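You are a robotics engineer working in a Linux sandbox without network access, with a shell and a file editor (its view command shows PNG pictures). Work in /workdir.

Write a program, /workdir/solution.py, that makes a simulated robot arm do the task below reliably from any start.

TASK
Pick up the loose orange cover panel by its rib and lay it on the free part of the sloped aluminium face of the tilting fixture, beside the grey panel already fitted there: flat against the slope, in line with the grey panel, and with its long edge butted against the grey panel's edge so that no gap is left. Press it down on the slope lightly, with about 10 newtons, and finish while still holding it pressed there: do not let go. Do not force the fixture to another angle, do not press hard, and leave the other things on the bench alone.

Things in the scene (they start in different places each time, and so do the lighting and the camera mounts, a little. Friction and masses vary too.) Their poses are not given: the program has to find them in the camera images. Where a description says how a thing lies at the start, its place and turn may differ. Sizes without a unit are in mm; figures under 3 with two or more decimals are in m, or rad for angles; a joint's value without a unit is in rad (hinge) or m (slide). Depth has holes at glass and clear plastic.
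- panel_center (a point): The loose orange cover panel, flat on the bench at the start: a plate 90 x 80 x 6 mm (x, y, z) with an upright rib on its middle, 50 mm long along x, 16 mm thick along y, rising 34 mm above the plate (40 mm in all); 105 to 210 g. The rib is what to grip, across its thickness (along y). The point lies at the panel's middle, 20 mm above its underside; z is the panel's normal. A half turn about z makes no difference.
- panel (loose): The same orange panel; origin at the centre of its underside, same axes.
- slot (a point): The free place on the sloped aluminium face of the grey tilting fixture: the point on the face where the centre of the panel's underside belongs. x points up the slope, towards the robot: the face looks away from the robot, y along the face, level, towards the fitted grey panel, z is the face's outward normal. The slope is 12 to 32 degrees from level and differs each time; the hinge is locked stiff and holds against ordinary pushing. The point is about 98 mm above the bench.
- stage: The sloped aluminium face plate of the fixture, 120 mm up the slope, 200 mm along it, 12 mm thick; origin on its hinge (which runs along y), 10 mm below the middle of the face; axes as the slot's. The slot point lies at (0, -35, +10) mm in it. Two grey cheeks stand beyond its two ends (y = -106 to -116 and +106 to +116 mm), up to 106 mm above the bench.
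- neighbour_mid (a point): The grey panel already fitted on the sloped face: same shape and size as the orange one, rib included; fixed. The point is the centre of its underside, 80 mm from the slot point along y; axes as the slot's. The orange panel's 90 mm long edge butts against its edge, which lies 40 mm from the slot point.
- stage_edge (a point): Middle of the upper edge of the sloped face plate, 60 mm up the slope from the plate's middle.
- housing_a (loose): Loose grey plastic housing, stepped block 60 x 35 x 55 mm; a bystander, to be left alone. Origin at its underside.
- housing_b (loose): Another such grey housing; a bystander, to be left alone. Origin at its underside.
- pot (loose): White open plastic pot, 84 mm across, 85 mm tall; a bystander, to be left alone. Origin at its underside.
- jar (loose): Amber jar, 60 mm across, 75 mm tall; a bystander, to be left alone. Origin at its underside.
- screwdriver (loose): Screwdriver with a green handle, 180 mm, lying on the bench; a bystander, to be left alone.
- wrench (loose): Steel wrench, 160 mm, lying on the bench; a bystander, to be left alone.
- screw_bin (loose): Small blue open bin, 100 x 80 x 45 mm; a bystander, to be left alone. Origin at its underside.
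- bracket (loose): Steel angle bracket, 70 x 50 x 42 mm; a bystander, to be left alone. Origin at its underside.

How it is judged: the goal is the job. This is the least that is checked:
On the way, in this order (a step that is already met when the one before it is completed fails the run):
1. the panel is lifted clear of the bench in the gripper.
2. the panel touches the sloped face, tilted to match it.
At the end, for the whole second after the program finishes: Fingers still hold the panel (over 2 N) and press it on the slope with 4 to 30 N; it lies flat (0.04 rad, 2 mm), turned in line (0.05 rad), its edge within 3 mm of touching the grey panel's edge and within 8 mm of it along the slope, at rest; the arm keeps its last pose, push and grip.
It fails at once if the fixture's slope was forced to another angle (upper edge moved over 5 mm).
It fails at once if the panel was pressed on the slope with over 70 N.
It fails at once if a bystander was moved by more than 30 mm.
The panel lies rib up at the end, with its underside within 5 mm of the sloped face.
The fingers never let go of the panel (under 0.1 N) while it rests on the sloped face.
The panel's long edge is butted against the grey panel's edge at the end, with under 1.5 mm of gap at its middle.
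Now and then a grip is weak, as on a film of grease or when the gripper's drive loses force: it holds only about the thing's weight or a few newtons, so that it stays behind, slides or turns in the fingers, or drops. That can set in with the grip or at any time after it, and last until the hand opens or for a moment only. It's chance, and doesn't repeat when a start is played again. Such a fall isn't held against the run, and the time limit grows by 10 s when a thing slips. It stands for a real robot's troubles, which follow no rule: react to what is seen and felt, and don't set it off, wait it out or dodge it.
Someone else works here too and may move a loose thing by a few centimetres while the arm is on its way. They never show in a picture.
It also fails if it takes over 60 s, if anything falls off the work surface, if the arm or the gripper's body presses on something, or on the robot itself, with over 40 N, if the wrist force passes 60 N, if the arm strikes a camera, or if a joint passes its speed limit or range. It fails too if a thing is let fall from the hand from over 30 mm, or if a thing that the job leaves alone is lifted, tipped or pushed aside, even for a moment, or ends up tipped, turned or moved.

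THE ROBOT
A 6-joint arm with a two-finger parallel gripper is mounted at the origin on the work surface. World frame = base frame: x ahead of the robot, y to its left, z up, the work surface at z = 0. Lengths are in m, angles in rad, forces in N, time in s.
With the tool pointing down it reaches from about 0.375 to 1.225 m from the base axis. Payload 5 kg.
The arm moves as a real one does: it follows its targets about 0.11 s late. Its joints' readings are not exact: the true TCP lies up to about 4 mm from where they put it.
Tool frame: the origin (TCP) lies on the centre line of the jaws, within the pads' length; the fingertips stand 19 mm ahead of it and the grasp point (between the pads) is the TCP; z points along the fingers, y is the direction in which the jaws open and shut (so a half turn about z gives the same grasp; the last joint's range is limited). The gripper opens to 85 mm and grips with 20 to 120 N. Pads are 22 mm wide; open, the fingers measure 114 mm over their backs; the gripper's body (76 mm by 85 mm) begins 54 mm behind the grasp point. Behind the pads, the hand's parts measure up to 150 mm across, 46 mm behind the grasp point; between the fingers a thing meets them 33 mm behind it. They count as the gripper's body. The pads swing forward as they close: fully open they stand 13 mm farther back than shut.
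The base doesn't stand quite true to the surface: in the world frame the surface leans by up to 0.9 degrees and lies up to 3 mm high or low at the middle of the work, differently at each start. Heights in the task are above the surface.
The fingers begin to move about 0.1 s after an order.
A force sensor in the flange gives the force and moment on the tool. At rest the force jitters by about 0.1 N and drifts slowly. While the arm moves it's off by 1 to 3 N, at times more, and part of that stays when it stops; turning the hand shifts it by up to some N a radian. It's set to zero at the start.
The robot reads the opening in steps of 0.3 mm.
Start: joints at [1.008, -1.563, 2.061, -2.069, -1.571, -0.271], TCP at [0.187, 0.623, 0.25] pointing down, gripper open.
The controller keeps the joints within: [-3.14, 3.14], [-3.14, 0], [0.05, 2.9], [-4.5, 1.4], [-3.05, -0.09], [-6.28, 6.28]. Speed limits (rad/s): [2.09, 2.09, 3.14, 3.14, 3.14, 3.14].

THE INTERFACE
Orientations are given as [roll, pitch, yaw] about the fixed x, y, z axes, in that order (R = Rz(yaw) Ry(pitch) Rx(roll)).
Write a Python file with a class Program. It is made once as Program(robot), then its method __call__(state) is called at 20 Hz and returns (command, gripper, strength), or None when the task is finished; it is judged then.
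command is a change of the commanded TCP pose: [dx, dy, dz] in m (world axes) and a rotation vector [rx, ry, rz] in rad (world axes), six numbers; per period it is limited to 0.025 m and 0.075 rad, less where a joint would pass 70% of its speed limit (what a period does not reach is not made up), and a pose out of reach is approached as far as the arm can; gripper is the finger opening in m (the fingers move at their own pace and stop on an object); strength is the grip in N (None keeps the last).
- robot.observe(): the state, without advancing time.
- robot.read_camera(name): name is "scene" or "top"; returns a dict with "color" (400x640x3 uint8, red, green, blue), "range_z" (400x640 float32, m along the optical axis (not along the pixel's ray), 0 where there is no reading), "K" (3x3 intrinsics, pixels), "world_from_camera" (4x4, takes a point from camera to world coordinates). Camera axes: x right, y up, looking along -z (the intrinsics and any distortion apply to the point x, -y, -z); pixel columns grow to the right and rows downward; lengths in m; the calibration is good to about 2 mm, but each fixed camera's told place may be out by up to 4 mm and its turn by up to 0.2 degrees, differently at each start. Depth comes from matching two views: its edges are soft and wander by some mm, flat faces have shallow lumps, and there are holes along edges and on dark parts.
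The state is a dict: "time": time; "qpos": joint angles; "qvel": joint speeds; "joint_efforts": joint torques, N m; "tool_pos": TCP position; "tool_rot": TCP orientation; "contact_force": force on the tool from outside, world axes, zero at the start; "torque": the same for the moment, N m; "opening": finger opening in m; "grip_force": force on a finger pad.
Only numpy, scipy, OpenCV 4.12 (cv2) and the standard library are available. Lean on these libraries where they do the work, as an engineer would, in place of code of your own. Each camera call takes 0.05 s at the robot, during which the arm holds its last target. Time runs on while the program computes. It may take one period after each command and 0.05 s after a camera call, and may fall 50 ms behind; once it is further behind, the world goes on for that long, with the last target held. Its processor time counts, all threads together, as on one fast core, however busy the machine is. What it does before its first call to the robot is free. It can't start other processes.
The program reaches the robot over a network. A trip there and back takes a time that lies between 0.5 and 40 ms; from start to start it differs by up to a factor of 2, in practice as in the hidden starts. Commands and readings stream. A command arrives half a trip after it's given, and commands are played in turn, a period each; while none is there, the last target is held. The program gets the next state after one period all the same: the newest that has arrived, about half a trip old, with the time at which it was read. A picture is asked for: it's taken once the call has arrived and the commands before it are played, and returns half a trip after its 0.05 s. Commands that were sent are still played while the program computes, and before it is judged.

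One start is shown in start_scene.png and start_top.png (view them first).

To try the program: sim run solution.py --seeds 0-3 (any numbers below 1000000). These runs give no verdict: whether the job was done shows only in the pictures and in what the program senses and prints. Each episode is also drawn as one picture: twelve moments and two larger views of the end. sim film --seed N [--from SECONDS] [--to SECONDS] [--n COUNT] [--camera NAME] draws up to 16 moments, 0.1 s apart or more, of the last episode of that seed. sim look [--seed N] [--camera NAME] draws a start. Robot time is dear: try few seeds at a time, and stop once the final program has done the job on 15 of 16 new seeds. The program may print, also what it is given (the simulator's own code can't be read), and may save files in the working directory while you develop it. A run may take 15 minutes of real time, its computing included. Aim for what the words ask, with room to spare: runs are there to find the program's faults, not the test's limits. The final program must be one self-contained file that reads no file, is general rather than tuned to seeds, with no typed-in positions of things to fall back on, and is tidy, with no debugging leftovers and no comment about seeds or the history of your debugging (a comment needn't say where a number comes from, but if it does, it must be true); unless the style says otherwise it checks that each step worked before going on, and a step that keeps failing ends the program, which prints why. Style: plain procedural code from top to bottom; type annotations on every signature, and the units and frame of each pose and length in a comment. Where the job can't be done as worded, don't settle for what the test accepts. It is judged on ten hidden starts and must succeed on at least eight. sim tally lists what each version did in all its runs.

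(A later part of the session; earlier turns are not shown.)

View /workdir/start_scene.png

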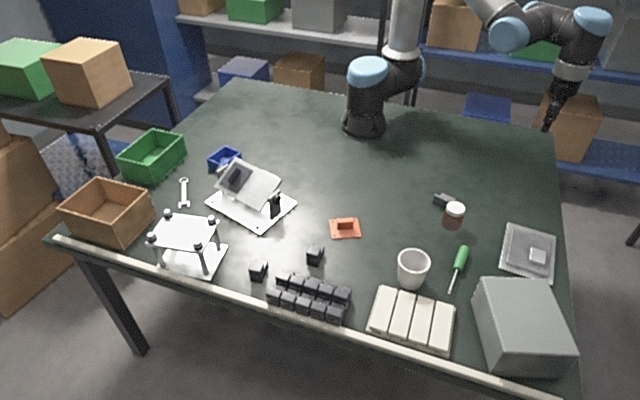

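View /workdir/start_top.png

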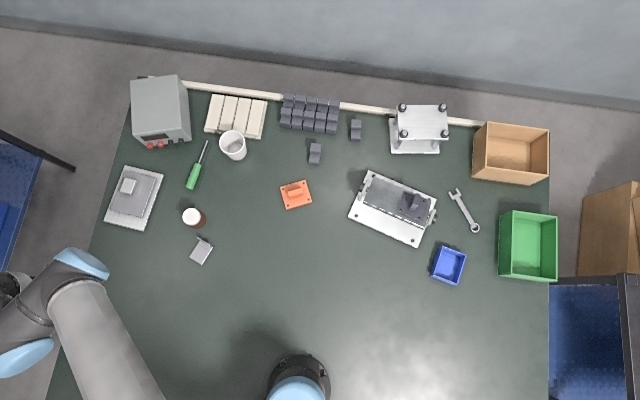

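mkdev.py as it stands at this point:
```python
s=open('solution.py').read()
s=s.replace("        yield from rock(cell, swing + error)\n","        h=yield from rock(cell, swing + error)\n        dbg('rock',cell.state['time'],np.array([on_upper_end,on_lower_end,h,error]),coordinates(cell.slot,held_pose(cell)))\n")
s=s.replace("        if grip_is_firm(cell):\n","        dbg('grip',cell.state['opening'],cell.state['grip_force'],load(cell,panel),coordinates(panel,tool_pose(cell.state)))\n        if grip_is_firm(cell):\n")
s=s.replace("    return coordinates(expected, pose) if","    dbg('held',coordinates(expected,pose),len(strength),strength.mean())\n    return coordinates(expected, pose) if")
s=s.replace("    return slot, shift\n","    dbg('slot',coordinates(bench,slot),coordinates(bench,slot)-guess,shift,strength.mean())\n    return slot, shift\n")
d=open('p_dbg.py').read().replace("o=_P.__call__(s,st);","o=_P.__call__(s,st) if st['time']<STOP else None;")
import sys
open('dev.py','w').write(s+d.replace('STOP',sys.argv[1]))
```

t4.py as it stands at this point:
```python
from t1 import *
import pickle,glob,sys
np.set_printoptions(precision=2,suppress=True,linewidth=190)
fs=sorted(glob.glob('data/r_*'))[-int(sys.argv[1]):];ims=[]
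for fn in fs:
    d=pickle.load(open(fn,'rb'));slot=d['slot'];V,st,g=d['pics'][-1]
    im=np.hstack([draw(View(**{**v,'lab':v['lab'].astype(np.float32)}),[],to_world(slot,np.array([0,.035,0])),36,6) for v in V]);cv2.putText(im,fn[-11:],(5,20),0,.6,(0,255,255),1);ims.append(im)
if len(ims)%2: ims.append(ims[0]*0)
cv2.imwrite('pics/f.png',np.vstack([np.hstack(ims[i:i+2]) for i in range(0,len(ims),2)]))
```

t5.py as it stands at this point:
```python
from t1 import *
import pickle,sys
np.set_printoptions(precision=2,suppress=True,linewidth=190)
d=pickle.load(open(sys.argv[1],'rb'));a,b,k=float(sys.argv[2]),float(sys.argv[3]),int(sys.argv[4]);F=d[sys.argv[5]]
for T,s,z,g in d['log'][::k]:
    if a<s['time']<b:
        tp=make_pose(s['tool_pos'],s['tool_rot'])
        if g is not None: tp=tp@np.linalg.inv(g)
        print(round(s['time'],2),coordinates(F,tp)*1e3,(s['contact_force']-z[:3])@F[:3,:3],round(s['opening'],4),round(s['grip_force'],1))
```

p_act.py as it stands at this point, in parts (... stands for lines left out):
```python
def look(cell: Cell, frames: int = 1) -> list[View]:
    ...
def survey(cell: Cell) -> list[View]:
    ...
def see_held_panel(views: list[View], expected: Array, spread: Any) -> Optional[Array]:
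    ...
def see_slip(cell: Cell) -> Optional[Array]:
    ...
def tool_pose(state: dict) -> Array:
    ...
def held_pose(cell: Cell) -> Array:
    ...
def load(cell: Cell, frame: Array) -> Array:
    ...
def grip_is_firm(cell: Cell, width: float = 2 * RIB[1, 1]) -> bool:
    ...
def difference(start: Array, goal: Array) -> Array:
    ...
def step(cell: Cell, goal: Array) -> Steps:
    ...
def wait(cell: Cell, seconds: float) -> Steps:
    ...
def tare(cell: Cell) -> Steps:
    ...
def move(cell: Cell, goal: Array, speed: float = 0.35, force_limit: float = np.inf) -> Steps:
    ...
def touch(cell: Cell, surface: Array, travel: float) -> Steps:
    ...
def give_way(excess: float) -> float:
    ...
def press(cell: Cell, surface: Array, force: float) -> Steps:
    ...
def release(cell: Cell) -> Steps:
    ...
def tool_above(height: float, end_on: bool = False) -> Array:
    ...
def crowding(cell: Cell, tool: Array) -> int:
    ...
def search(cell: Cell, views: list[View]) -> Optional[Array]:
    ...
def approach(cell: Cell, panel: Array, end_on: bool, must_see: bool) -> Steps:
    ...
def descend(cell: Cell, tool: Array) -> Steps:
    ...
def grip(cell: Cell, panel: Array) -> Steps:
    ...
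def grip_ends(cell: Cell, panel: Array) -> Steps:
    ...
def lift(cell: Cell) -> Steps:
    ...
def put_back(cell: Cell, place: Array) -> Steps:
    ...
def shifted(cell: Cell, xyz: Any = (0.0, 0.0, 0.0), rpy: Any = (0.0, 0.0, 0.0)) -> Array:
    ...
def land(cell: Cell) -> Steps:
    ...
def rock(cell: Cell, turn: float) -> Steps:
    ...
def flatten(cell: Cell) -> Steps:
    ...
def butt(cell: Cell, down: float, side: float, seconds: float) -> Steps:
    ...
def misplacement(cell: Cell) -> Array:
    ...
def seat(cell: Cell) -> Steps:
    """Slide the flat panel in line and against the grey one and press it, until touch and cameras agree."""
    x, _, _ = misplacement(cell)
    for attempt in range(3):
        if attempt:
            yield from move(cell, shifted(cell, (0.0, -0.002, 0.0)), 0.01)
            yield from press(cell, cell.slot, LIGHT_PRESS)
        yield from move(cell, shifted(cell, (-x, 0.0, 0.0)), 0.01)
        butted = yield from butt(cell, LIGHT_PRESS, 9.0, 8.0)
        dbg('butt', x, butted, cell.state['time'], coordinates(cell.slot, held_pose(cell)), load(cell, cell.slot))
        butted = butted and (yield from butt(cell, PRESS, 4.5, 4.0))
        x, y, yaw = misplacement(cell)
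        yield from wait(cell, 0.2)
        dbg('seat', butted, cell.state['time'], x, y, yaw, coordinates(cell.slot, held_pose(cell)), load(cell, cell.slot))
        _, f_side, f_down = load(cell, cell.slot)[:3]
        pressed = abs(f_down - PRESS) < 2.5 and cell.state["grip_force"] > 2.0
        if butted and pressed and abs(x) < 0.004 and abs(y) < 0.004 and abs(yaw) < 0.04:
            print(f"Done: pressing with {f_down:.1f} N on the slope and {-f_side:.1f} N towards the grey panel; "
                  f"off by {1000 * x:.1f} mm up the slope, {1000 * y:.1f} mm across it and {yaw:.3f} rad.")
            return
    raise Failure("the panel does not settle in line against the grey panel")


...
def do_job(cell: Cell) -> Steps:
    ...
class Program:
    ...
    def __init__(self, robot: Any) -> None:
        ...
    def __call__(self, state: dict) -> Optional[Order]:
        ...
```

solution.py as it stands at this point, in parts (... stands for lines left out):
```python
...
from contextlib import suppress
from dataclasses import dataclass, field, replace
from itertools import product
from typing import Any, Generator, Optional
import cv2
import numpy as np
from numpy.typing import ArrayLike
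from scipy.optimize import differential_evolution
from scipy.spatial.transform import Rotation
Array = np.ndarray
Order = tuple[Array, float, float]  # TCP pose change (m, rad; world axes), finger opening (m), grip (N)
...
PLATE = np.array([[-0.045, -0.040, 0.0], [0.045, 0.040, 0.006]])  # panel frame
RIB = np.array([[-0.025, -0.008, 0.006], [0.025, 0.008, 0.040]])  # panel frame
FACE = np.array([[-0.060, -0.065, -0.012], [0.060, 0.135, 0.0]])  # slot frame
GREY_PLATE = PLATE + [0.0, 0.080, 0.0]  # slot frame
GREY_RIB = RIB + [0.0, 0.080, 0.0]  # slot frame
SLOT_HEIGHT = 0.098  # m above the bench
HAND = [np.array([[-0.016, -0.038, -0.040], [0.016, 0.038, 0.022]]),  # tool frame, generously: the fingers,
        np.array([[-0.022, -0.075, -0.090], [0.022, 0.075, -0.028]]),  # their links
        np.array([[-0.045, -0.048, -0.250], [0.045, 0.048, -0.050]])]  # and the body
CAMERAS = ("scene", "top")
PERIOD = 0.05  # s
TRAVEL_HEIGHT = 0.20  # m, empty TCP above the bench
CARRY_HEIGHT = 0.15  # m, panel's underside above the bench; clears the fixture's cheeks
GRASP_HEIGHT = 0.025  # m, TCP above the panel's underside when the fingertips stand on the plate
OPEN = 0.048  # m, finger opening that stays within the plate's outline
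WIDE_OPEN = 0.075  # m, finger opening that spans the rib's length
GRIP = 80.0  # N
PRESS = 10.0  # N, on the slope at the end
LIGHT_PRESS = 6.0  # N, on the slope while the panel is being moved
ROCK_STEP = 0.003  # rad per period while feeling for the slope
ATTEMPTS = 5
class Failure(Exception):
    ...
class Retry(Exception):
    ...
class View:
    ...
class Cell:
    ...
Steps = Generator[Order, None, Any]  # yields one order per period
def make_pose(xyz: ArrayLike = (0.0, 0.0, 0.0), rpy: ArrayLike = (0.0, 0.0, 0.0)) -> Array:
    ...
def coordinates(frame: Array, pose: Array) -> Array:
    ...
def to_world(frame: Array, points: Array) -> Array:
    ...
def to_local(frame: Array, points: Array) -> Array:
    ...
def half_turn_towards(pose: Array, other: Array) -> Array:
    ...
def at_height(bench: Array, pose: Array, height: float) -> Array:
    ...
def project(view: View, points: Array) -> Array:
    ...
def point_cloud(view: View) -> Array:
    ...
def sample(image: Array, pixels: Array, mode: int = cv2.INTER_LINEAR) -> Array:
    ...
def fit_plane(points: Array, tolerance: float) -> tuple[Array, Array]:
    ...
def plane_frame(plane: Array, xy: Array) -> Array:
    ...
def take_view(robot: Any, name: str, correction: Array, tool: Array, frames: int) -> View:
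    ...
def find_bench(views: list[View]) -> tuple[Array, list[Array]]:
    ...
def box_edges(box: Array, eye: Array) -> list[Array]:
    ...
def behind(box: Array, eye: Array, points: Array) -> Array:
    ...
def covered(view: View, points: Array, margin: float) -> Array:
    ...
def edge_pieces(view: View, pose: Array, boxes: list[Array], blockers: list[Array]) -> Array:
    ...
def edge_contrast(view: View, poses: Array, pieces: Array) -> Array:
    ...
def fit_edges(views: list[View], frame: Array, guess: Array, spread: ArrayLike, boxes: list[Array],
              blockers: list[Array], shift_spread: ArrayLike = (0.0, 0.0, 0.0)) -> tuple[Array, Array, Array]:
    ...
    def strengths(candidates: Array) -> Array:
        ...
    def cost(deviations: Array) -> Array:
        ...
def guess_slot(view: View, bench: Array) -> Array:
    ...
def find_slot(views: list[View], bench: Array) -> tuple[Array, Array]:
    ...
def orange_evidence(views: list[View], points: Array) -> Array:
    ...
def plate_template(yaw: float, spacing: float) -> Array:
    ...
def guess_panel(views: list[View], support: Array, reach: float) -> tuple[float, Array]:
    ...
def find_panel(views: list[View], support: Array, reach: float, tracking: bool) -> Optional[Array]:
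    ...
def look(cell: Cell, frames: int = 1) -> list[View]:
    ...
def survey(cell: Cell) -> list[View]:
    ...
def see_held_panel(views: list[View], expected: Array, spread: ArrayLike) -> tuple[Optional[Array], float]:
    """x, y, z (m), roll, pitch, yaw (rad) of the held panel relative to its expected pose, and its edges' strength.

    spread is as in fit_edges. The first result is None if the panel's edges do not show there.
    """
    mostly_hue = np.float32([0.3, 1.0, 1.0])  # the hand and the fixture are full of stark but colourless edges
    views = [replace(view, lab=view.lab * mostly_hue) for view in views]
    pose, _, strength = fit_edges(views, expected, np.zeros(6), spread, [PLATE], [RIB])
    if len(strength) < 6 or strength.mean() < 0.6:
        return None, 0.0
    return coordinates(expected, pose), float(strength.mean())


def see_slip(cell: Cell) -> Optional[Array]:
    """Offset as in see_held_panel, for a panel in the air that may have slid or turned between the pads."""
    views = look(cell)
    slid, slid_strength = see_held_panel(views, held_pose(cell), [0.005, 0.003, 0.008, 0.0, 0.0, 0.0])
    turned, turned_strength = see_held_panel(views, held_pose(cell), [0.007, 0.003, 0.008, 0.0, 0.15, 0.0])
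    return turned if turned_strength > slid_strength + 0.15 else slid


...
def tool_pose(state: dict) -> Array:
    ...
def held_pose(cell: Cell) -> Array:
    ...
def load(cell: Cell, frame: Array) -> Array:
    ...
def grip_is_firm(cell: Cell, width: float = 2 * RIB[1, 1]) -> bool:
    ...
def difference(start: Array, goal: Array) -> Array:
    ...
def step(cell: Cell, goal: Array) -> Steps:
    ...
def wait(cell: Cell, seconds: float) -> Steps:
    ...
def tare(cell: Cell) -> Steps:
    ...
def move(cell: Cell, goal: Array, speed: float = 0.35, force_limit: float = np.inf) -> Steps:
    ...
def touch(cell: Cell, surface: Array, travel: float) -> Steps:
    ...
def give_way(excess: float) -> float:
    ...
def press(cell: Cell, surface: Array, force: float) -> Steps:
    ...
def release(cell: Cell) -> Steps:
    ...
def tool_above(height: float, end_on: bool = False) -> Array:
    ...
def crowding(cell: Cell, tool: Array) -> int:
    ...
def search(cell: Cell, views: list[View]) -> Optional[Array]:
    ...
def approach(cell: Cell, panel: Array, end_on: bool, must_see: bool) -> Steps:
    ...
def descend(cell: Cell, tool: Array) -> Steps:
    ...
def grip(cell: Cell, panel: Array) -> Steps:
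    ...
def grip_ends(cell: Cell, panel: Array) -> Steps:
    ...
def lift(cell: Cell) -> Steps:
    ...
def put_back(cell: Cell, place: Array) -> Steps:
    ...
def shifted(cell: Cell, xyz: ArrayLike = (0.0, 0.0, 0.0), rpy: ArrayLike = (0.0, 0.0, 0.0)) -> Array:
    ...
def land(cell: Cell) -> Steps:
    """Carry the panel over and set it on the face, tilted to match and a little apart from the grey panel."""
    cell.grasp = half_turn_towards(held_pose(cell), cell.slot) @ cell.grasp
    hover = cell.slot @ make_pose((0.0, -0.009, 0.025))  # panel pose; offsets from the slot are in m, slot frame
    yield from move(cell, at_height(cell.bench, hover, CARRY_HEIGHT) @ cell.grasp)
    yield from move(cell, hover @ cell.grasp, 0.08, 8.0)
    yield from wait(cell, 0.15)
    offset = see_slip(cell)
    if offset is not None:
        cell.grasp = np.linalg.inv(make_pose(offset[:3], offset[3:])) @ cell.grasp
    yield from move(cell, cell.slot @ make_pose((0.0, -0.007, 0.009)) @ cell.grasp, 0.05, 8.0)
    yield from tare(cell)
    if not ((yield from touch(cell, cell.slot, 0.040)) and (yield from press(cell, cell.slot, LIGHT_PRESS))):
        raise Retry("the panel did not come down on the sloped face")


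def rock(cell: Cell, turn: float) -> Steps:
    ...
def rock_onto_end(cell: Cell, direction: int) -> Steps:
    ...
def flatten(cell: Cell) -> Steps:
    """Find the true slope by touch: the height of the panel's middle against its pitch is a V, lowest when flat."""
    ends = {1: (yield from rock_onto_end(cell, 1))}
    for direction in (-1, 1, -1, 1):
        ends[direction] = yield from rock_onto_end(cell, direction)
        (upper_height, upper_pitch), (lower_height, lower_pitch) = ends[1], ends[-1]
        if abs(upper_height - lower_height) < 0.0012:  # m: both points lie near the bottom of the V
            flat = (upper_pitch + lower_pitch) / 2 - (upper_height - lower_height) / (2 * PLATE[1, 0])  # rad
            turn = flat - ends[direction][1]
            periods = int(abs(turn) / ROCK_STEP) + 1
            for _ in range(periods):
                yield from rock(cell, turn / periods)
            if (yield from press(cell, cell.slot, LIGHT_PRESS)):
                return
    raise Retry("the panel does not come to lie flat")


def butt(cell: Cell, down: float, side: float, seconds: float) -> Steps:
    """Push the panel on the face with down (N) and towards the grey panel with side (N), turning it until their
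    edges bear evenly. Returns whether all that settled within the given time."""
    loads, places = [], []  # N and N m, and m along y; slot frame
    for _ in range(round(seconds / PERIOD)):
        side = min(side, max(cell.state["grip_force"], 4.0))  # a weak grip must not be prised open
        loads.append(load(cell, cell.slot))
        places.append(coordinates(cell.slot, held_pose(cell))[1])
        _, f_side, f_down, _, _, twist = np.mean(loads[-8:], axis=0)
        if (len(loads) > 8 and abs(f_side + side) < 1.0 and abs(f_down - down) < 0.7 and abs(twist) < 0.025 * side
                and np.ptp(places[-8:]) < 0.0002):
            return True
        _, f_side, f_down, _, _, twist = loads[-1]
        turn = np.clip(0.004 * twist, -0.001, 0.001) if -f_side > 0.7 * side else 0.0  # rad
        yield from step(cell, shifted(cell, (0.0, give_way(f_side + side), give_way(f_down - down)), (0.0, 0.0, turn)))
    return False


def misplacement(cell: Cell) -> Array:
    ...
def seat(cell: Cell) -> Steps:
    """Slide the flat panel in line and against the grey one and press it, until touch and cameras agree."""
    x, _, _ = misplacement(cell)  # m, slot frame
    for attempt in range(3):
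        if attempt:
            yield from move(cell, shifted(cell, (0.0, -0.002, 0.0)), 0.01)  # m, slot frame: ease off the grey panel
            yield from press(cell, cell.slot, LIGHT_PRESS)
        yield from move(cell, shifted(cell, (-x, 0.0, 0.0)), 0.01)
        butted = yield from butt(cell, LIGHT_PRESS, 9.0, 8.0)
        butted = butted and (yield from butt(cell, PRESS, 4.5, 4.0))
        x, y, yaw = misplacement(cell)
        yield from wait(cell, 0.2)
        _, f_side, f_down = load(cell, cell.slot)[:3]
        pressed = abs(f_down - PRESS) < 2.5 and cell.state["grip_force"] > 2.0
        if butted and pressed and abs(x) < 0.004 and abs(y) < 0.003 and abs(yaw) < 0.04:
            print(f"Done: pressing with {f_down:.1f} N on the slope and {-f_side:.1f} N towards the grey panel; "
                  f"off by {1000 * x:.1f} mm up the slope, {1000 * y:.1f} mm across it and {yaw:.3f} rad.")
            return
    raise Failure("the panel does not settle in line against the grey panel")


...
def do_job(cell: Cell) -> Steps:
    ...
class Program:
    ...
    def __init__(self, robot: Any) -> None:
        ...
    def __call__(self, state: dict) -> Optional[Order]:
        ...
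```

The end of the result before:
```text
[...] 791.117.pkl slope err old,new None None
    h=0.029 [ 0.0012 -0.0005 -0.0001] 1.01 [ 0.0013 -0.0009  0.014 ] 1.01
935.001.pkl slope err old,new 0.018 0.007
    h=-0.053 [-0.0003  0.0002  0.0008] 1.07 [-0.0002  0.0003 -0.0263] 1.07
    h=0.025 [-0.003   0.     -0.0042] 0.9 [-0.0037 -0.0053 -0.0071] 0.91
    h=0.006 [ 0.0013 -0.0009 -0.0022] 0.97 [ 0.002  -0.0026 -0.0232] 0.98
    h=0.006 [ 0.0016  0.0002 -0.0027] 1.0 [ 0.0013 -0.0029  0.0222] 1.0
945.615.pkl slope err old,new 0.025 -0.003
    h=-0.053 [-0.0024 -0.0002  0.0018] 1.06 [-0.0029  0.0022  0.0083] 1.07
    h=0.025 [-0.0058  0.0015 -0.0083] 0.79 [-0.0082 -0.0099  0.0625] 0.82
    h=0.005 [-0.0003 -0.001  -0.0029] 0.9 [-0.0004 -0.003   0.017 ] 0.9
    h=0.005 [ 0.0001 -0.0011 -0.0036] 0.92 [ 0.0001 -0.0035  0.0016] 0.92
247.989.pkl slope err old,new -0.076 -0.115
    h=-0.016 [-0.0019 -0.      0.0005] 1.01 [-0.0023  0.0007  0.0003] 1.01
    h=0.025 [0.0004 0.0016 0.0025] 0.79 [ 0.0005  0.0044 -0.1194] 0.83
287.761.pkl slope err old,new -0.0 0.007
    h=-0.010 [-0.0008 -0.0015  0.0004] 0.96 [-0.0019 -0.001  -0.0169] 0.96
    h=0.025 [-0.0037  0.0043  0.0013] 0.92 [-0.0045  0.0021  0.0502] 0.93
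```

```bash
cd /workdir; sed -i 's/strength.mean() < 0.6:/strength.mean() < 0.45:/; s/slid_strength + 0.15/slid_strength + 0.1/' solution.py; awk 'length>120{print FILENAME": "FNR}' solution.py
cat > mkdev.py <<'E'
s=open('solution.py').read()
s=s.replace("        if abs(upper_height - lower","        dbg('ends',cell.state['time'],ends)\n        if abs(upper_height - lower")
s=s.replace("            print(f\"Done","            dbg(coordinates(cell.slot,held_pose(cell)))\n            print(f\"Done")
open('dev.py','w').write(s+open('p_dbg.py').read())
E
python3 mkdev.py; sim run dev.py --seeds 102; python3 t4.py 1
```

```text
seed 102: ran (27.21 s, 0.48 s of it while the program computed)
  peaks (forces smoothed over 0.04 s; joint_speed as a share of its limit): {'wrist_N': 16.46, 'joint_speed': 0.54}; upsets: ['panel was moved 26 mm at 1.9 s']
  printed:
    ends 20.4 {1: array([0.0048, 0.0311]), -1: array([ 0.0049, -0.0434])}
    [-0.0026 -0.0001  0.0034 -0.0002 -0.0053 -0.0038]
    Done: pressing with 9.7 N on the slope and 4.2 N towards the grey panel; off by 0.1 mm up the slope, -0.3 mm across it and -0.004 rad.
    /workdir/data/r_1799217474.105.pkl min grip 77.75346636772156
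seed 102 drawn, picture: /workdir/pics/film_39_102.png
1 run
```

```bash
cd /workdir; sim run solution.py --seeds 200-207
```

```text
seed 200: ran (25.66 s, 0.4 s of it while the program computed)
  peaks (forces smoothed over 0.04 s; joint_speed as a share of its limit): {'wrist_N': 15.6, 'joint_speed': 0.37}
  printed:
    Done: pressing with 10.1 N on the slope and 4.4 N towards the grey panel; off by 0.3 mm up the slope, 0.0 mm across it and 0.001 rad.
seed 201: ran (40.89 s, 0.56 s of it while the program computed)
  peaks (forces smoothed over 0.04 s; joint_speed as a share of its limit): {'wrist_N': 19.45, 'joint_speed': 0.5}
  printed:
    10.4 s: the panel is slipping in the fingers
    Done: pressing with 9.7 N on the slope and 4.9 N towards the grey panel; off by 0.1 mm up the slope, 0.6 mm across it and 0.001 rad.
seed 202: ran (23.79 s, 0.44 s of it while the program computed)
  peaks (forces smoothed over 0.04 s; joint_speed as a share of its limit): {'wrist_N': 17.92, 'joint_speed': 0.53}
  printed:
    Done: pressing with 9.8 N on the slope and 4.4 N towards the grey panel; off by -0.7 mm up the slope, -0.7 mm across it and -0.003 rad.
seed 203: ran (30.67 s, 0.48 s of it while the program computed)
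  peaks (forces smoothed over 0.04 s; joint_speed as a share of its limit): {'wrist_N': 18.53, 'joint_speed': 0.49}; upsets: ['panel was moved 23 mm at 3.3 s']
  printed:
    Done: pressing with 9.6 N on the slope and 4.7 N towards the grey panel; off by 0.2 mm up the slope, 2.0 mm across it and -0.011 rad.
seed 204: ran (24.42 s, 0.4 s of it while the program computed)
  peaks (forces smoothed over 0.04 s; joint_speed as a share of its limit): {'wrist_N': 15.89, 'joint_speed': 0.48}
  printed:
    Done: pressing with 9.7 N on the slope and 4.2 N towards the grey panel; off by 1.4 mm up the slope, -2.5 mm across it and 0.012 rad.
seed 205: ran (27.25 s, 0.49 s of it while the program computed)
  peaks (forces smoothed over 0.04 s; joint_speed as a share of its limit): {'wrist_N': 14.4, 'joint_speed': 0.38}; upsets: ['panel was moved 21 mm at 2.0 s']
  printed:
    Done: pressing with 10.1 N on the slope and 4.4 N towards the grey panel; off by -0.0 mm up the slope, 0.9 mm across it and -0.004 rad.
seed 206: ran (31.09 s, 0.62 s of it while the program computed)
  peaks (forces smoothed over 0.04 s; joint_speed as a share of its limit): {'wrist_N': 22.6, 'joint_speed': 0.42}; upsets: ['panel was moved 22 mm at 2.3 s']
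  printed:
    10.1 s: the grip is not firm (53 N); letting go
    Done: pressing with 9.8 N on the slope and 4.2 N towards the grey panel; off by -0.7 mm up the slope, -0.2 mm across it and 0.002 rad.
seed 207: ran (26.03 s, 0.47 s of it while the program computed)
  peaks (forces smoothed over 0.04 s; joint_speed as a share of its limit): {'wrist_N': 12.6, 'joint_speed': 0.38}; upsets: ['panel was moved 16 mm at 2.2 s']
  printed:
    Done: pressing with 9.6 N on the slope and 4.7 N towards the grey panel; off by -0.2 mm up the slope, -0.2 mm across it and -0.008 rad.
seed 200 drawn, picture: /workdir/pics/film_47_200.png
seed 201 drawn, picture: /workdir/pics/film_47_201.png
seed 202 drawn, picture: /workdir/pics/film_47_202.png
seed 203 drawn, picture: /workdir/pics/film_47_203.png
seed 204 drawn, picture: /workdir/pics/film_47_204.png
seed 205 drawn, picture: /workdir/pics/film_47_205.png
seed 206 drawn, picture: /workdir/pics/film_47_206.png
seed 207 drawn, picture: /workdir/pics/film_47_207.png
8 run
```

```bash
cd /workdir; sim run dev.py --seeds 204; f=$(ls data/r_* | tail -1); python3 t5.py $f 18.5 30 3 slot; python3 t4.py 2
```

View /workdir/pics/f.png

View /workdir/pics/film_47_201.png

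```text
seed 204: ran (25.79 s, 0.42 s of it while the program computed)
  peaks (forces smoothed over 0.04 s; joint_speed as a share of its limit): {'wrist_N': 15.88, 'joint_speed': 0.48}
  printed:
    ends 19.4167 {1: array([0.0002, 0.0341]), -1: array([ 0.0001, -0.0345])}
    [-0.0011 -0.0037 -0.0012 -0.0003 -0.0008  0.0124]
    Done: pressing with 9.8 N on the slope and 4.7 N towards the grey panel; off by -1.3 mm up the slope, -2.4 mm across it and 0.012 rad.
    /workdir/data/r_1799217727.814.pkl min grip 77.9234985758194
seed 204 drawn, picture: /workdir/pics/film_48_204.png
1 run
18.52 [-0.24 -6.94 -0.92  0.09 -9.07 -0.02] [0.52 0.36 6.48] 0.015 79.0
18.67 [ -0.48  -6.87  -0.68   0.24 -17.4   -0.05] [1.73 0.56 9.98] 0.015 79.5
18.82 [ -0.63  -6.83  -0.37   0.35 -25.97  -0.07] [ 1.8   0.06 12.14] 0.015 79.7
18.97 [ -0.72  -6.8   -0.05   0.35 -32.88  -0.09] [ 1.8   0.19 11.04] 0.015 79.8
19.12 [ -0.69  -6.83   0.11   0.31 -34.05  -0.11] [-1.37  0.59  7.65] 0.015 79.2
19.27 [ -0.59  -6.85   0.15   0.23 -34.43  -0.11] [-1.49  0.43  6.86] 0.015 79.0
19.42 [ -0.55  -6.87   0.15   0.22 -34.53  -0.1 ] [-1.53  0.28  6.68] 0.015 79.0
19.57 [ -0.54  -6.83   0.13   0.14 -32.8   -0.14] [-0.73 -0.32  5.2 ] 0.015 78.8
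19.72 [ -0.34  -6.92  -0.08   0.11 -25.79  -0.07] [-0.53  0.48  3.33] 0.015 78.5
19.87 [ -0.16  -6.97  -0.33   0.03 -17.75  -0.03] [-0.5   0.73  2.05] 0.015 78.2
20.02 [-0.03 -7.   -0.63 -0.02 -9.54 -0.01] [-0.69  0.26  1.08] 0.015 78.1
20.17 [ 0.05 -7.03 -0.91 -0.03 -2.96  0.02] [0.08 0.19 1.09] 0.015 78.0
20.32 [-0.07 -6.98 -1.05  0.01 -1.63 -0.01] [0.66 0.19 3.67] 0.015 78.5
20.47 [-0.17 -6.95 -1.08  0.08 -1.29 -0.02] [1.07 0.23 4.7 ] 0.015 78.7
20.62 [-0.21 -6.94 -1.1   0.1  -1.18 -0.03] [1.48 0.3  5.28] 0.015 78.8
20.93 [-0.25 -6.94 -1.1   0.13 -1.13 -0.01] [1.56 0.14 5.95] 0.015 78.8
21.08 [-0.82 -6.95 -1.11  0.09 -1.12  0.04] [ 0.83 -0.12  5.46] 0.015 78.8
21.23 [-1.05 -6.5  -1.12 -0.04 -1.03 -0.  ] [ 0.15 -0.71  5.16] 0.015 78.8
21.38 [-1.08 -5.95 -1.12 -0.03 -0.99  0.  ] [-0.28 -1.03  5.35] 0.015 78.8
21.53 [-1.1  -5.42 -1.13 -0.02 -0.96  0.02] [ 0.07 -1.52  5.32] 0.015 78.8
21.68 [-1.11 -4.91 -1.13 -0.04 -0.92  0.  ] [-0.04 -1.03  6.18] 0.015 78.8
21.83 [-1.12 -4.41 -1.14 -0.02 -0.89  0.02] [-0.52 -1.35  5.67] 0.015 78.9
21.98 [-1.12 -3.99 -1.15 -0.21 -0.88  0.08] [ 0.28 -4.76  6.06] 0.015 78.9
22.13 [-1.09 -3.84 -1.17 -0.66 -0.89  0.29] [ 0.88 -8.45  7.9 ] 0.015 79.1
22.28 [-1.06 -3.79 -1.15 -0.75 -0.93  1.34] [ 0.85 -8.63  7.32] 0.015 79.1
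22.43 [-1.01 -3.74 -1.15 -0.69 -1.07  3.36] [ 0.74 -7.73  6.68] 0.015 79.1
22.58 [-0.99 -3.69 -1.15 -0.65 -1.14  5.26] [ 1.05 -6.96  6.32] 0.015 79.0
22.73 [-0.97 -3.63 -1.14 -0.66 -1.16  6.96] [ 0.95 -6.81  6.6 ] 0.015 79.0
22.88 [-0.95 -3.57 -1.15 -0.72 -1.2   8.58] [ 1.15 -7.4   6.42] 0.015 79.0
23.03 [-0.96 -3.52 -1.14 -0.76 -1.18 10.18] [ 1.32 -8.48  6.6 ] 0.015 79.0
23.18 [-0.94 -3.51 -1.14 -0.83 -1.2  11.57] [ 1.18 -8.92  5.88] 0.015 79.0
23.33 [-0.95 -3.55 -1.16 -0.78 -1.19 12.33] [ 2.17 -8.42  7.45] 0.015 79.1
23.48 [-0.99 -3.63 -1.17 -0.61 -1.07 12.24] [ 3.15 -7.24  9.31] 0.015 79.4
23.63 [-1.03 -3.66 -1.18 -0.41 -1.   12.1 ] [ 3.86 -5.28  8.73] 0.015 79.4
23.78 [-1.06 -3.67 -1.18 -0.32 -0.9  12.23] [ 2.87 -4.33  9.46] 0.015 79.4
23.93 [-1.08 -3.67 -1.18 -0.3  -0.85 12.37] [ 2.95 -4.71  9.28] 0.015 79.4
24.08 [-1.1  -3.66 -1.18 -0.3  -0.82 12.43] [ 3.31 -4.7   9.91] 0.015 79.5
24.41 [-1.11 -3.66 -1.19 -0.3  -0.8  12.38] [ 3.24 -4.77 10.05] 0.015 79.5
```

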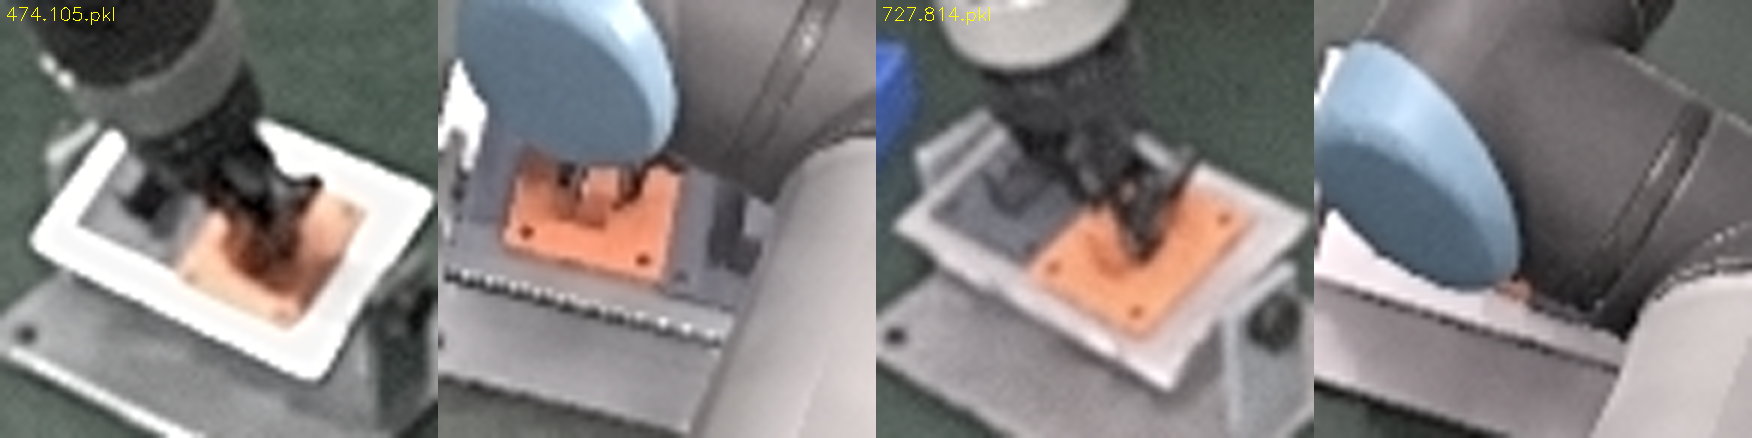

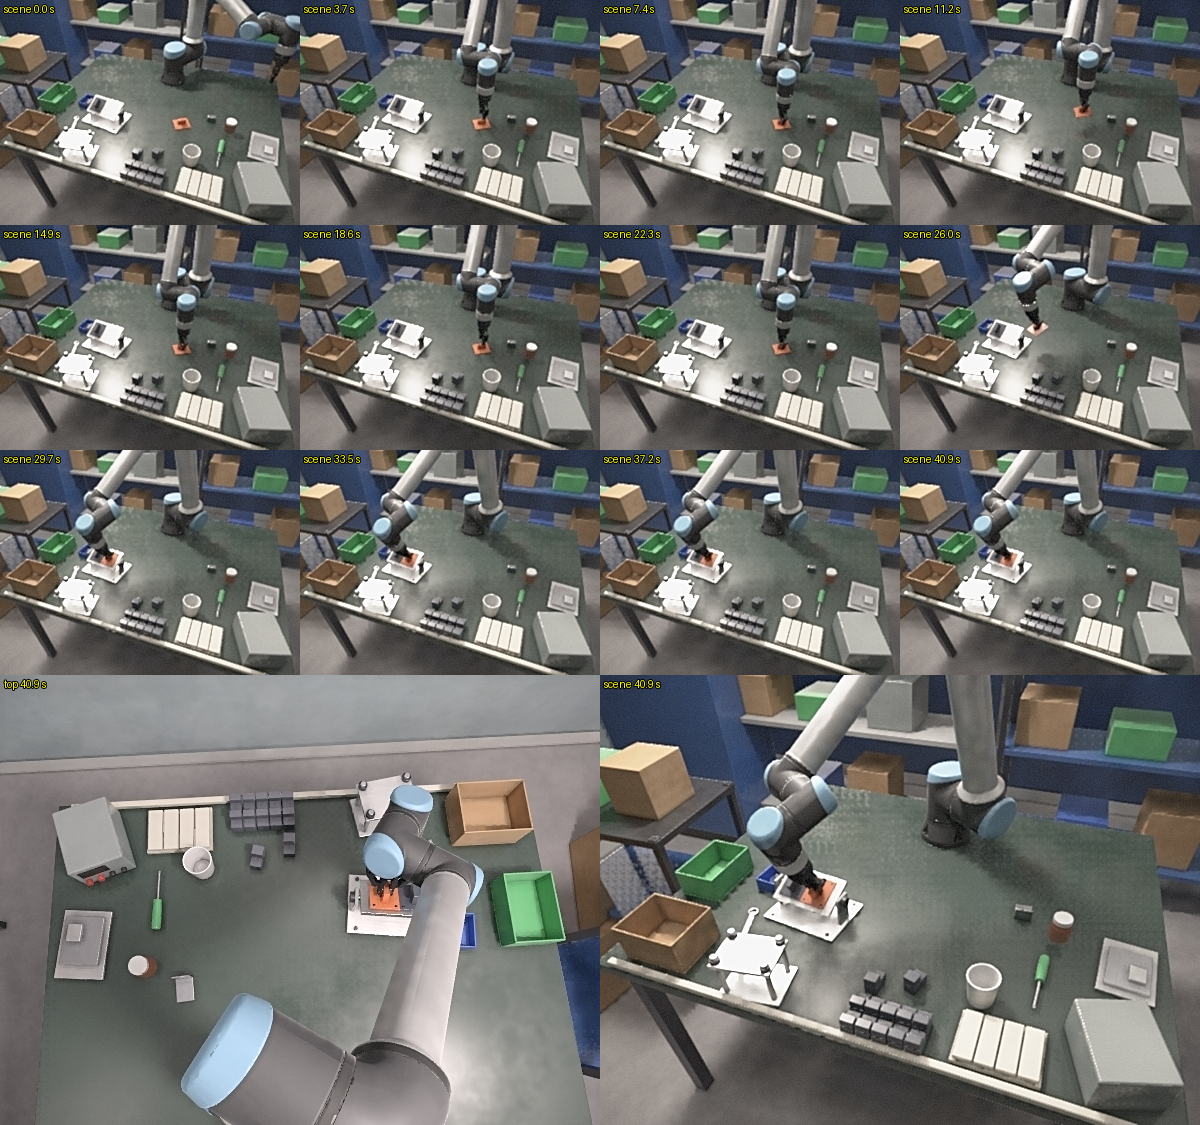

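```bash
cd /workdir; python3 - <<'E'
s=open('solution.py').read()
def rep(a,b,n=1):
    global s
    assert s.count(a)==n,(a,s.count(a));s=s.replace(a,b)
rep("(0.0, -0.009, 0.025)","(0.0, -0.010, 0.025)");rep("(0.0, -0.007, 0.009)","(0.0, -0.010, 0.009)")
rep("abs(y) < 0.003","abs(y) < 0.004");rep("LIGHT_PRESS, 9.0, 8.0)","LIGHT_PRESS, 9.0, 10.0)")
rep('''        yield from step(cell, shifted(cell, (0.0, give_way(f_side + side), give_way(f_down - down)), (0.0, 0.0, turn)))
''','''        advance = give_way(f_side + side)  # m
        if -f_side < 0.5 * side:  # still sliding freely
            advance = max(advance, 0.00008)
        yield from step(cell, shifted(cell, (0.0, advance, give_way(f_down - down)), (0.0, 0.0, turn)))
''')
open('solution.py','w').write(s)
E
sim run solution.py --seeds 300-307 | grep -v drawn
```

```text
seed 300: ran (30.02 s, 0.35 s of it while the program computed)
  peaks (forces smoothed over 0.04 s; joint_speed as a share of its limit): {'wrist_N': 16.02, 'joint_speed': 0.4}; upsets: ['panel was moved 15 mm at 2.5 s']
  printed:
    10.1 s: the grip is not firm (11 N); letting go
    Done: pressing with 10.0 N on the slope and 4.9 N towards the grey panel; off by 0.3 mm up the slope, -0.8 mm across it and -0.006 rad.
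seed 301: ran (27.89 s, 0.42 s of it while the program computed)
  peaks (forces smoothed over 0.04 s; joint_speed as a share of its limit): {'wrist_N': 15.33, 'joint_speed': 0.44}; upsets: ['panel was moved 23 mm at 2.5 s']
  printed:
    Done: pressing with 9.7 N on the slope and 4.1 N towards the grey panel; off by 0.2 mm up the slope, 1.1 mm across it and -0.003 rad.
seed 302: ran (26.27 s, 0.44 s of it while the program computed)
  peaks (forces smoothed over 0.04 s; joint_speed as a share of its limit): {'wrist_N': 20.22, 'joint_speed': 0.58}; upsets: ['panel was moved 35 mm at 2.0 s']
  printed:
    Done: pressing with 10.1 N on the slope and 4.4 N towards the grey panel; off by 0.5 mm up the slope, -0.2 mm across it and 0.002 rad.
seed 303: ran (29.77 s, 0.47 s of it while the program computed)
  peaks (forces smoothed over 0.04 s; joint_speed as a share of its limit): {'wrist_N': 20.45, 'joint_speed': 0.44}
  printed:
    Done: pressing with 9.4 N on the slope and 4.2 N towards the grey panel; off by -0.1 mm up the slope, 0.3 mm across it and 0.005 rad.
seed 304: ran (26.98 s, 0.49 s of it while the program computed)
  peaks (forces smoothed over 0.04 s; joint_speed as a share of its limit): {'wrist_N': 14.56, 'joint_speed': 0.54}
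  printed:
    Done: pressing with 9.9 N on the slope and 4.7 N towards the grey panel; off by -0.1 mm up the slope, -0.6 mm across it and 0.005 rad.
seed 305: ran (27.72 s, 0.36 s of it while the program computed)
  peaks (forces smoothed over 0.04 s; joint_speed as a share of its limit): {'wrist_N': 15.82, 'joint_speed': 0.5}; upsets: ['panel was moved 32 mm at 1.8 s']
  printed:
    Done: pressing with 9.8 N on the slope and 4.4 N towards the grey panel; off by 0.9 mm up the slope, -0.7 mm across it and -0.002 rad.
seed 306: ran (28.64 s, 0.53 s of it while the program computed)
  peaks (forces smoothed over 0.04 s; joint_speed as a share of its limit): {'wrist_N': 12.52, 'joint_speed': 0.43}; upsets: ['panel was moved 31 mm at 2.3 s']
  printed:
    Done: pressing with 9.5 N on the slope and 4.4 N towards the grey panel; off by -0.3 mm up the slope, -0.5 mm across it and -0.001 rad.
seed 307: ran (31.86 s, 0.6 s of it while the program computed)
  peaks (forces smoothed over 0.04 s; joint_speed as a share of its limit): {'wrist_N': 21.23, 'joint_speed': 0.37}
  printed:
    Done: pressing with 9.6 N on the slope and 4.0 N towards the grey panel; off by 0.2 mm up the slope, -0.2 mm across it and -0.006 rad.
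8 run
```

```bash
cd /workdir; sim run solution.py --seeds 308-315 | grep -v drawn; python3 - <<'E'
import cv2,glob,numpy as np
ims=[]
for s in range(300,316):
    im=cv2.imread(sorted(glob.glob(f'pics/film_*_{s}.png'))[-1])[675:,600:]
    l=cv2.cvtColor(im,cv2.COLOR_BGR2Lab).astype(int);m=((l[...,1]>150)&(l[...,2]>150)).astype(np.float32);m[:130]=0;m[300:]=0;m[:,:140]=0;m[:,380:]=0
    y,x=np.unravel_index(cv2.blur(m,(25,25)).argmax(),m.shape)
    c=cv2.resize(im[y-42:y+38,x-48:x+32],None,fx=5,fy=5,interpolation=cv2.INTER_CUBIC);cv2.putText(c,str(s),(5,20),0,.7,(0,255,255),2);ims.append(c)
cv2.imwrite('pics/f.png',np.vstack([np.hstack(ims[i:i+4]) for i in range(0,16,4)]))
E
sim tally
```

View /workdir/pics/f.png

```text
seed 308: ran (28.26 s, 0.5 s of it while the program computed)
  peaks (forces smoothed over 0.04 s; joint_speed as a share of its limit): {'wrist_N': 22.42, 'joint_speed': 0.51}; upsets: ['panel was moved 21 mm at 2.2 s']
  printed:
    Done: pressing with 9.6 N on the slope and 4.1 N towards the grey panel; off by -0.0 mm up the slope, 0.1 mm across it and -0.003 rad.
seed 309: ran (26.79 s, 0.33 s of it while the program computed)
  peaks (forces smoothed over 0.04 s; joint_speed as a share of its limit): {'wrist_N': 19.57, 'joint_speed': 0.55}
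  printed:
    Done: pressing with 9.9 N on the slope and 4.5 N towards the grey panel; off by 0.2 mm up the slope, -0.3 mm across it and -0.012 rad.
seed 310: ran (25.75 s, 0.38 s of it while the program computed)
  peaks (forces smoothed over 0.04 s; joint_speed as a share of its limit): {'wrist_N': 15.24, 'joint_speed': 0.6}
  printed:
    Done: pressing with 9.7 N on the slope and 4.3 N towards the grey panel; off by 0.2 mm up the slope, -0.5 mm across it and 0.001 rad.
seed 311: ran (27.6 s, 0.41 s of it while the program computed)
  peaks (forces smoothed over 0.04 s; joint_speed as a share of its limit): {'wrist_N': 15.8, 'joint_speed': 0.48}
  printed:
    Done: pressing with 9.9 N on the slope and 4.1 N towards the grey panel; off by 0.1 mm up the slope, -1.7 mm across it and 0.001 rad.
seed 312: ran (25.87 s, 0.38 s of it while the program computed)
  peaks (forces smoothed over 0.04 s; joint_speed as a share of its limit): {'wrist_N': 18.73, 'joint_speed': 0.37}; upsets: ['panel was moved 31 mm at 2.4 s']
  printed:
    Done: pressing with 9.9 N on the slope and 3.8 N towards the grey panel; off by -0.7 mm up the slope, -0.9 mm across it and -0.003 rad.
seed 313: ran (26.52 s, 0.35 s of it while the program computed)
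  peaks (forces smoothed over 0.04 s; joint_speed as a share of its limit): {'wrist_N': 20.19, 'joint_speed': 0.45}; upsets: ['panel was moved 16 mm at 1.9 s']
  printed:
    Done: pressing with 9.7 N on the slope and 4.5 N towards the grey panel; off by -0.2 mm up the slope, 0.6 mm across it and -0.002 rad.
seed 314: ran (26.12 s, 0.59 s of it while the program computed)
  peaks (forces smoothed over 0.04 s; joint_speed as a share of its limit): {'wrist_N': 15.26, 'joint_speed': 0.39}; upsets: ['panel was moved 18 mm at 2.1 s']
  printed:
    Done: pressing with 10.1 N on the slope and 4.9 N towards the grey panel; off by 0.1 mm up the slope, -0.5 mm across it and -0.005 rad.
seed 315: ran (23.95 s, 0.34 s of it while the program computed)
  peaks (forces smoothed over 0.04 s; joint_speed as a share of its limit): {'wrist_N': 16.19, 'joint_speed': 0.42}
  printed:
    Done: pressing with 9.6 N on the slope and 4.4 N towards the grey panel; off by 0.2 mm up the slope, -0.8 mm across it and -0.002 rad.
8 run
versions 1-4: 18 runs
version 5, inj1.py: 2 runs, on seeds 8-9; peak wrist force 43 N, highest fall 113 mm, largest shift of a thing to be left alone 9 mm
version 6, inj2.py: 2 runs, on seeds 10-11; peak wrist force 18 N, highest fall 28 mm, largest shift of a thing to be left alone 0 mm
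version 7, dev.py: 1 runs, on seeds 4; peak wrist force 16 N, highest fall 0 mm, largest shift of a thing to be left alone 0 mm
version 8, inj1.py: 1 runs, on seeds 9; peak wrist force 15 N, highest fall 89 mm, largest shift of a thing to be left alone 18 mm
version 9, inj2.py: 2 runs, on seeds 12-13; peak wrist force 20 N, highest fall 36 mm, largest shift of a thing to be left alone 0 mm
version 10, inj1.py: 2 runs, on seeds 14-15; peak wrist force 21 N, highest fall 1 mm, largest shift of a thing to be left alone 0 mm
version 11, solution.py: 8 runs, on seeds 100-107; peak wrist force 20 N, highest fall 2 mm, largest shift of a thing to be left alone 0 mm
version 12, dev.py: 1 runs, on seeds 102; peak wrist force 16 N, highest fall 0 mm, largest shift of a thing to be left alone 0 mm
version 13, dev.py: 1 runs, on seeds 100; peak wrist force 14 N, highest fall 0 mm, largest shift of a thing to be left alone 0 mm
version 14, dev.py: 2 runs, on seeds 102,204; peak wrist force 16 N, highest fall 0 mm, largest shift of a thing to be left alone 0 mm
version 15, solution.py: 8 runs, on seeds 200-207; peak wrist force 23 N, highest fall 0 mm, largest shift of a thing to be left alone 0 mm
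version 16, solution.py as it stands: 16 runs, on seeds 300-315; peak wrist force 22 N, highest fall 0 mm, largest shift of a thing to be left alone 0 mm
Traceback (most recent call last):
  File "<stdin>", line 7, in <module>
cv2.error: OpenCV(4.12.0) /io/opencv/modules/imgproc/src/resize.cpp:4208: error: (-215:Assertion failed) !ssize.empty() in function 'resize'
```

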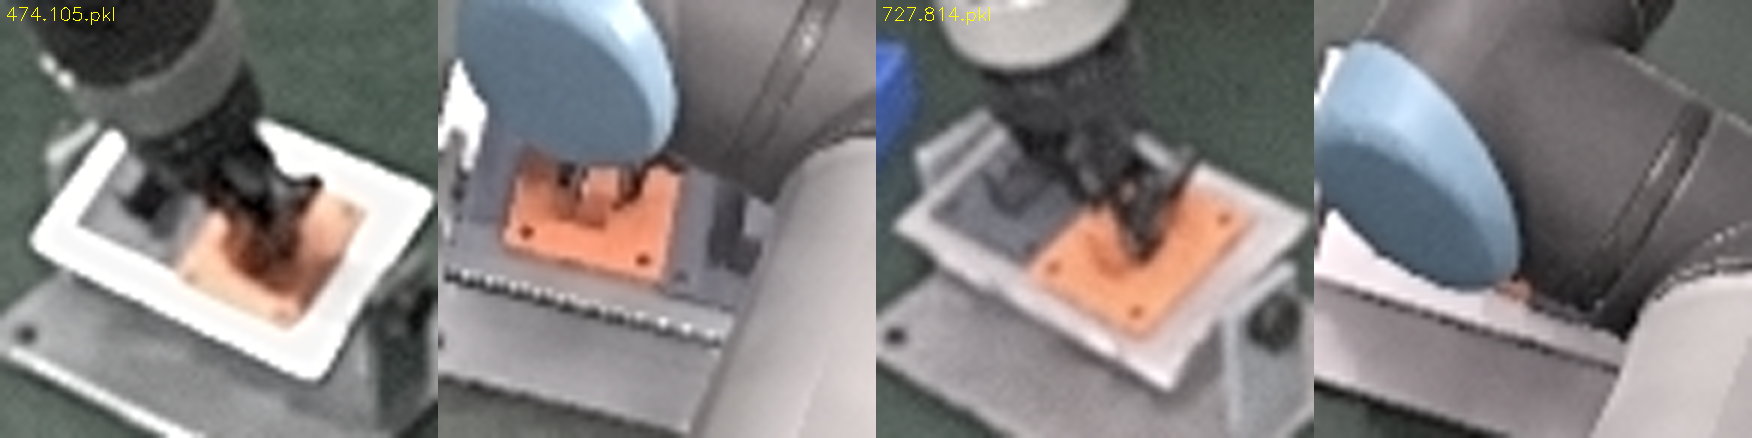

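```bash
cd /workdir; python3 - <<'E'
import cv2,glob,numpy as np
ims=[]
for s in range(300,316):
    im=cv2.imread(sorted(glob.glob(f'pics/film_*_{s}.png'))[-1])[675:,600:]
    l=cv2.cvtColor(im,cv2.COLOR_BGR2Lab).astype(float);m=np.clip(l[...,1]-131,0,None).astype(np.float32);m[:140]=0;m[280:]=0;m[:,:150]=0;m[:,340:]=0
    y,x=np.unravel_index(cv2.blur(m,(25,25)).argmax(),m.shape)
    c=cv2.resize(im[y-46:y+34,x-48:x+32],None,fx=5,fy=5,interpolation=cv2.INTER_CUBIC);cv2.putText(c,str(s),(5,20),0,.7,(0,255,255),2);ims.append(c)
cv2.imwrite('pics/ends.png',np.vstack([np.hstack(ims[i:i+4]) for i in range(0,16,4)]))
E
grep -n "dbg\|pickle\|open(" solution.py; awk 'length>120{print FNR}' solution.py
```

View /workdir/pics/ends.png

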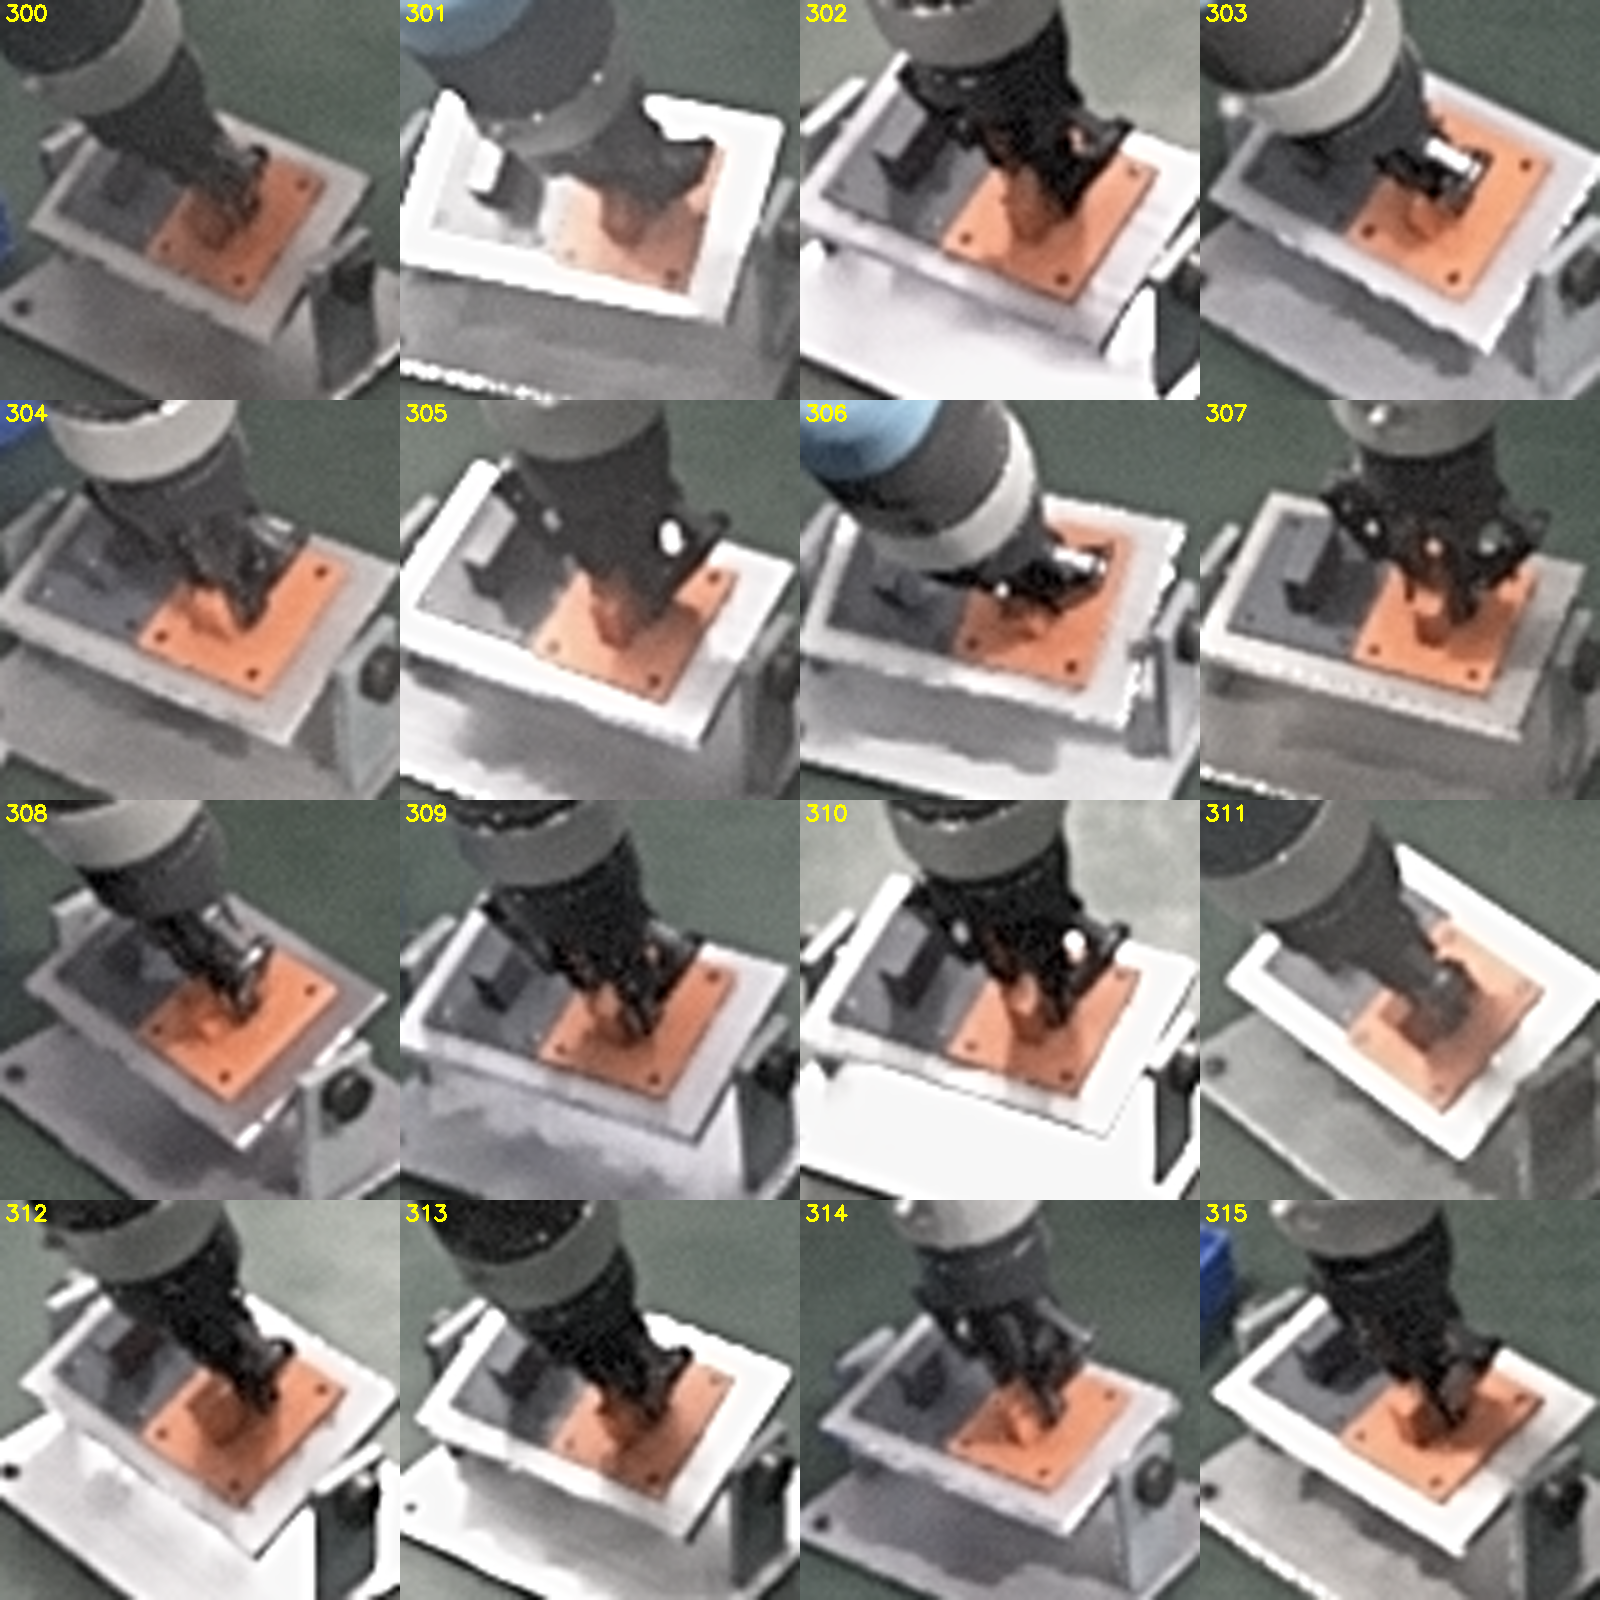

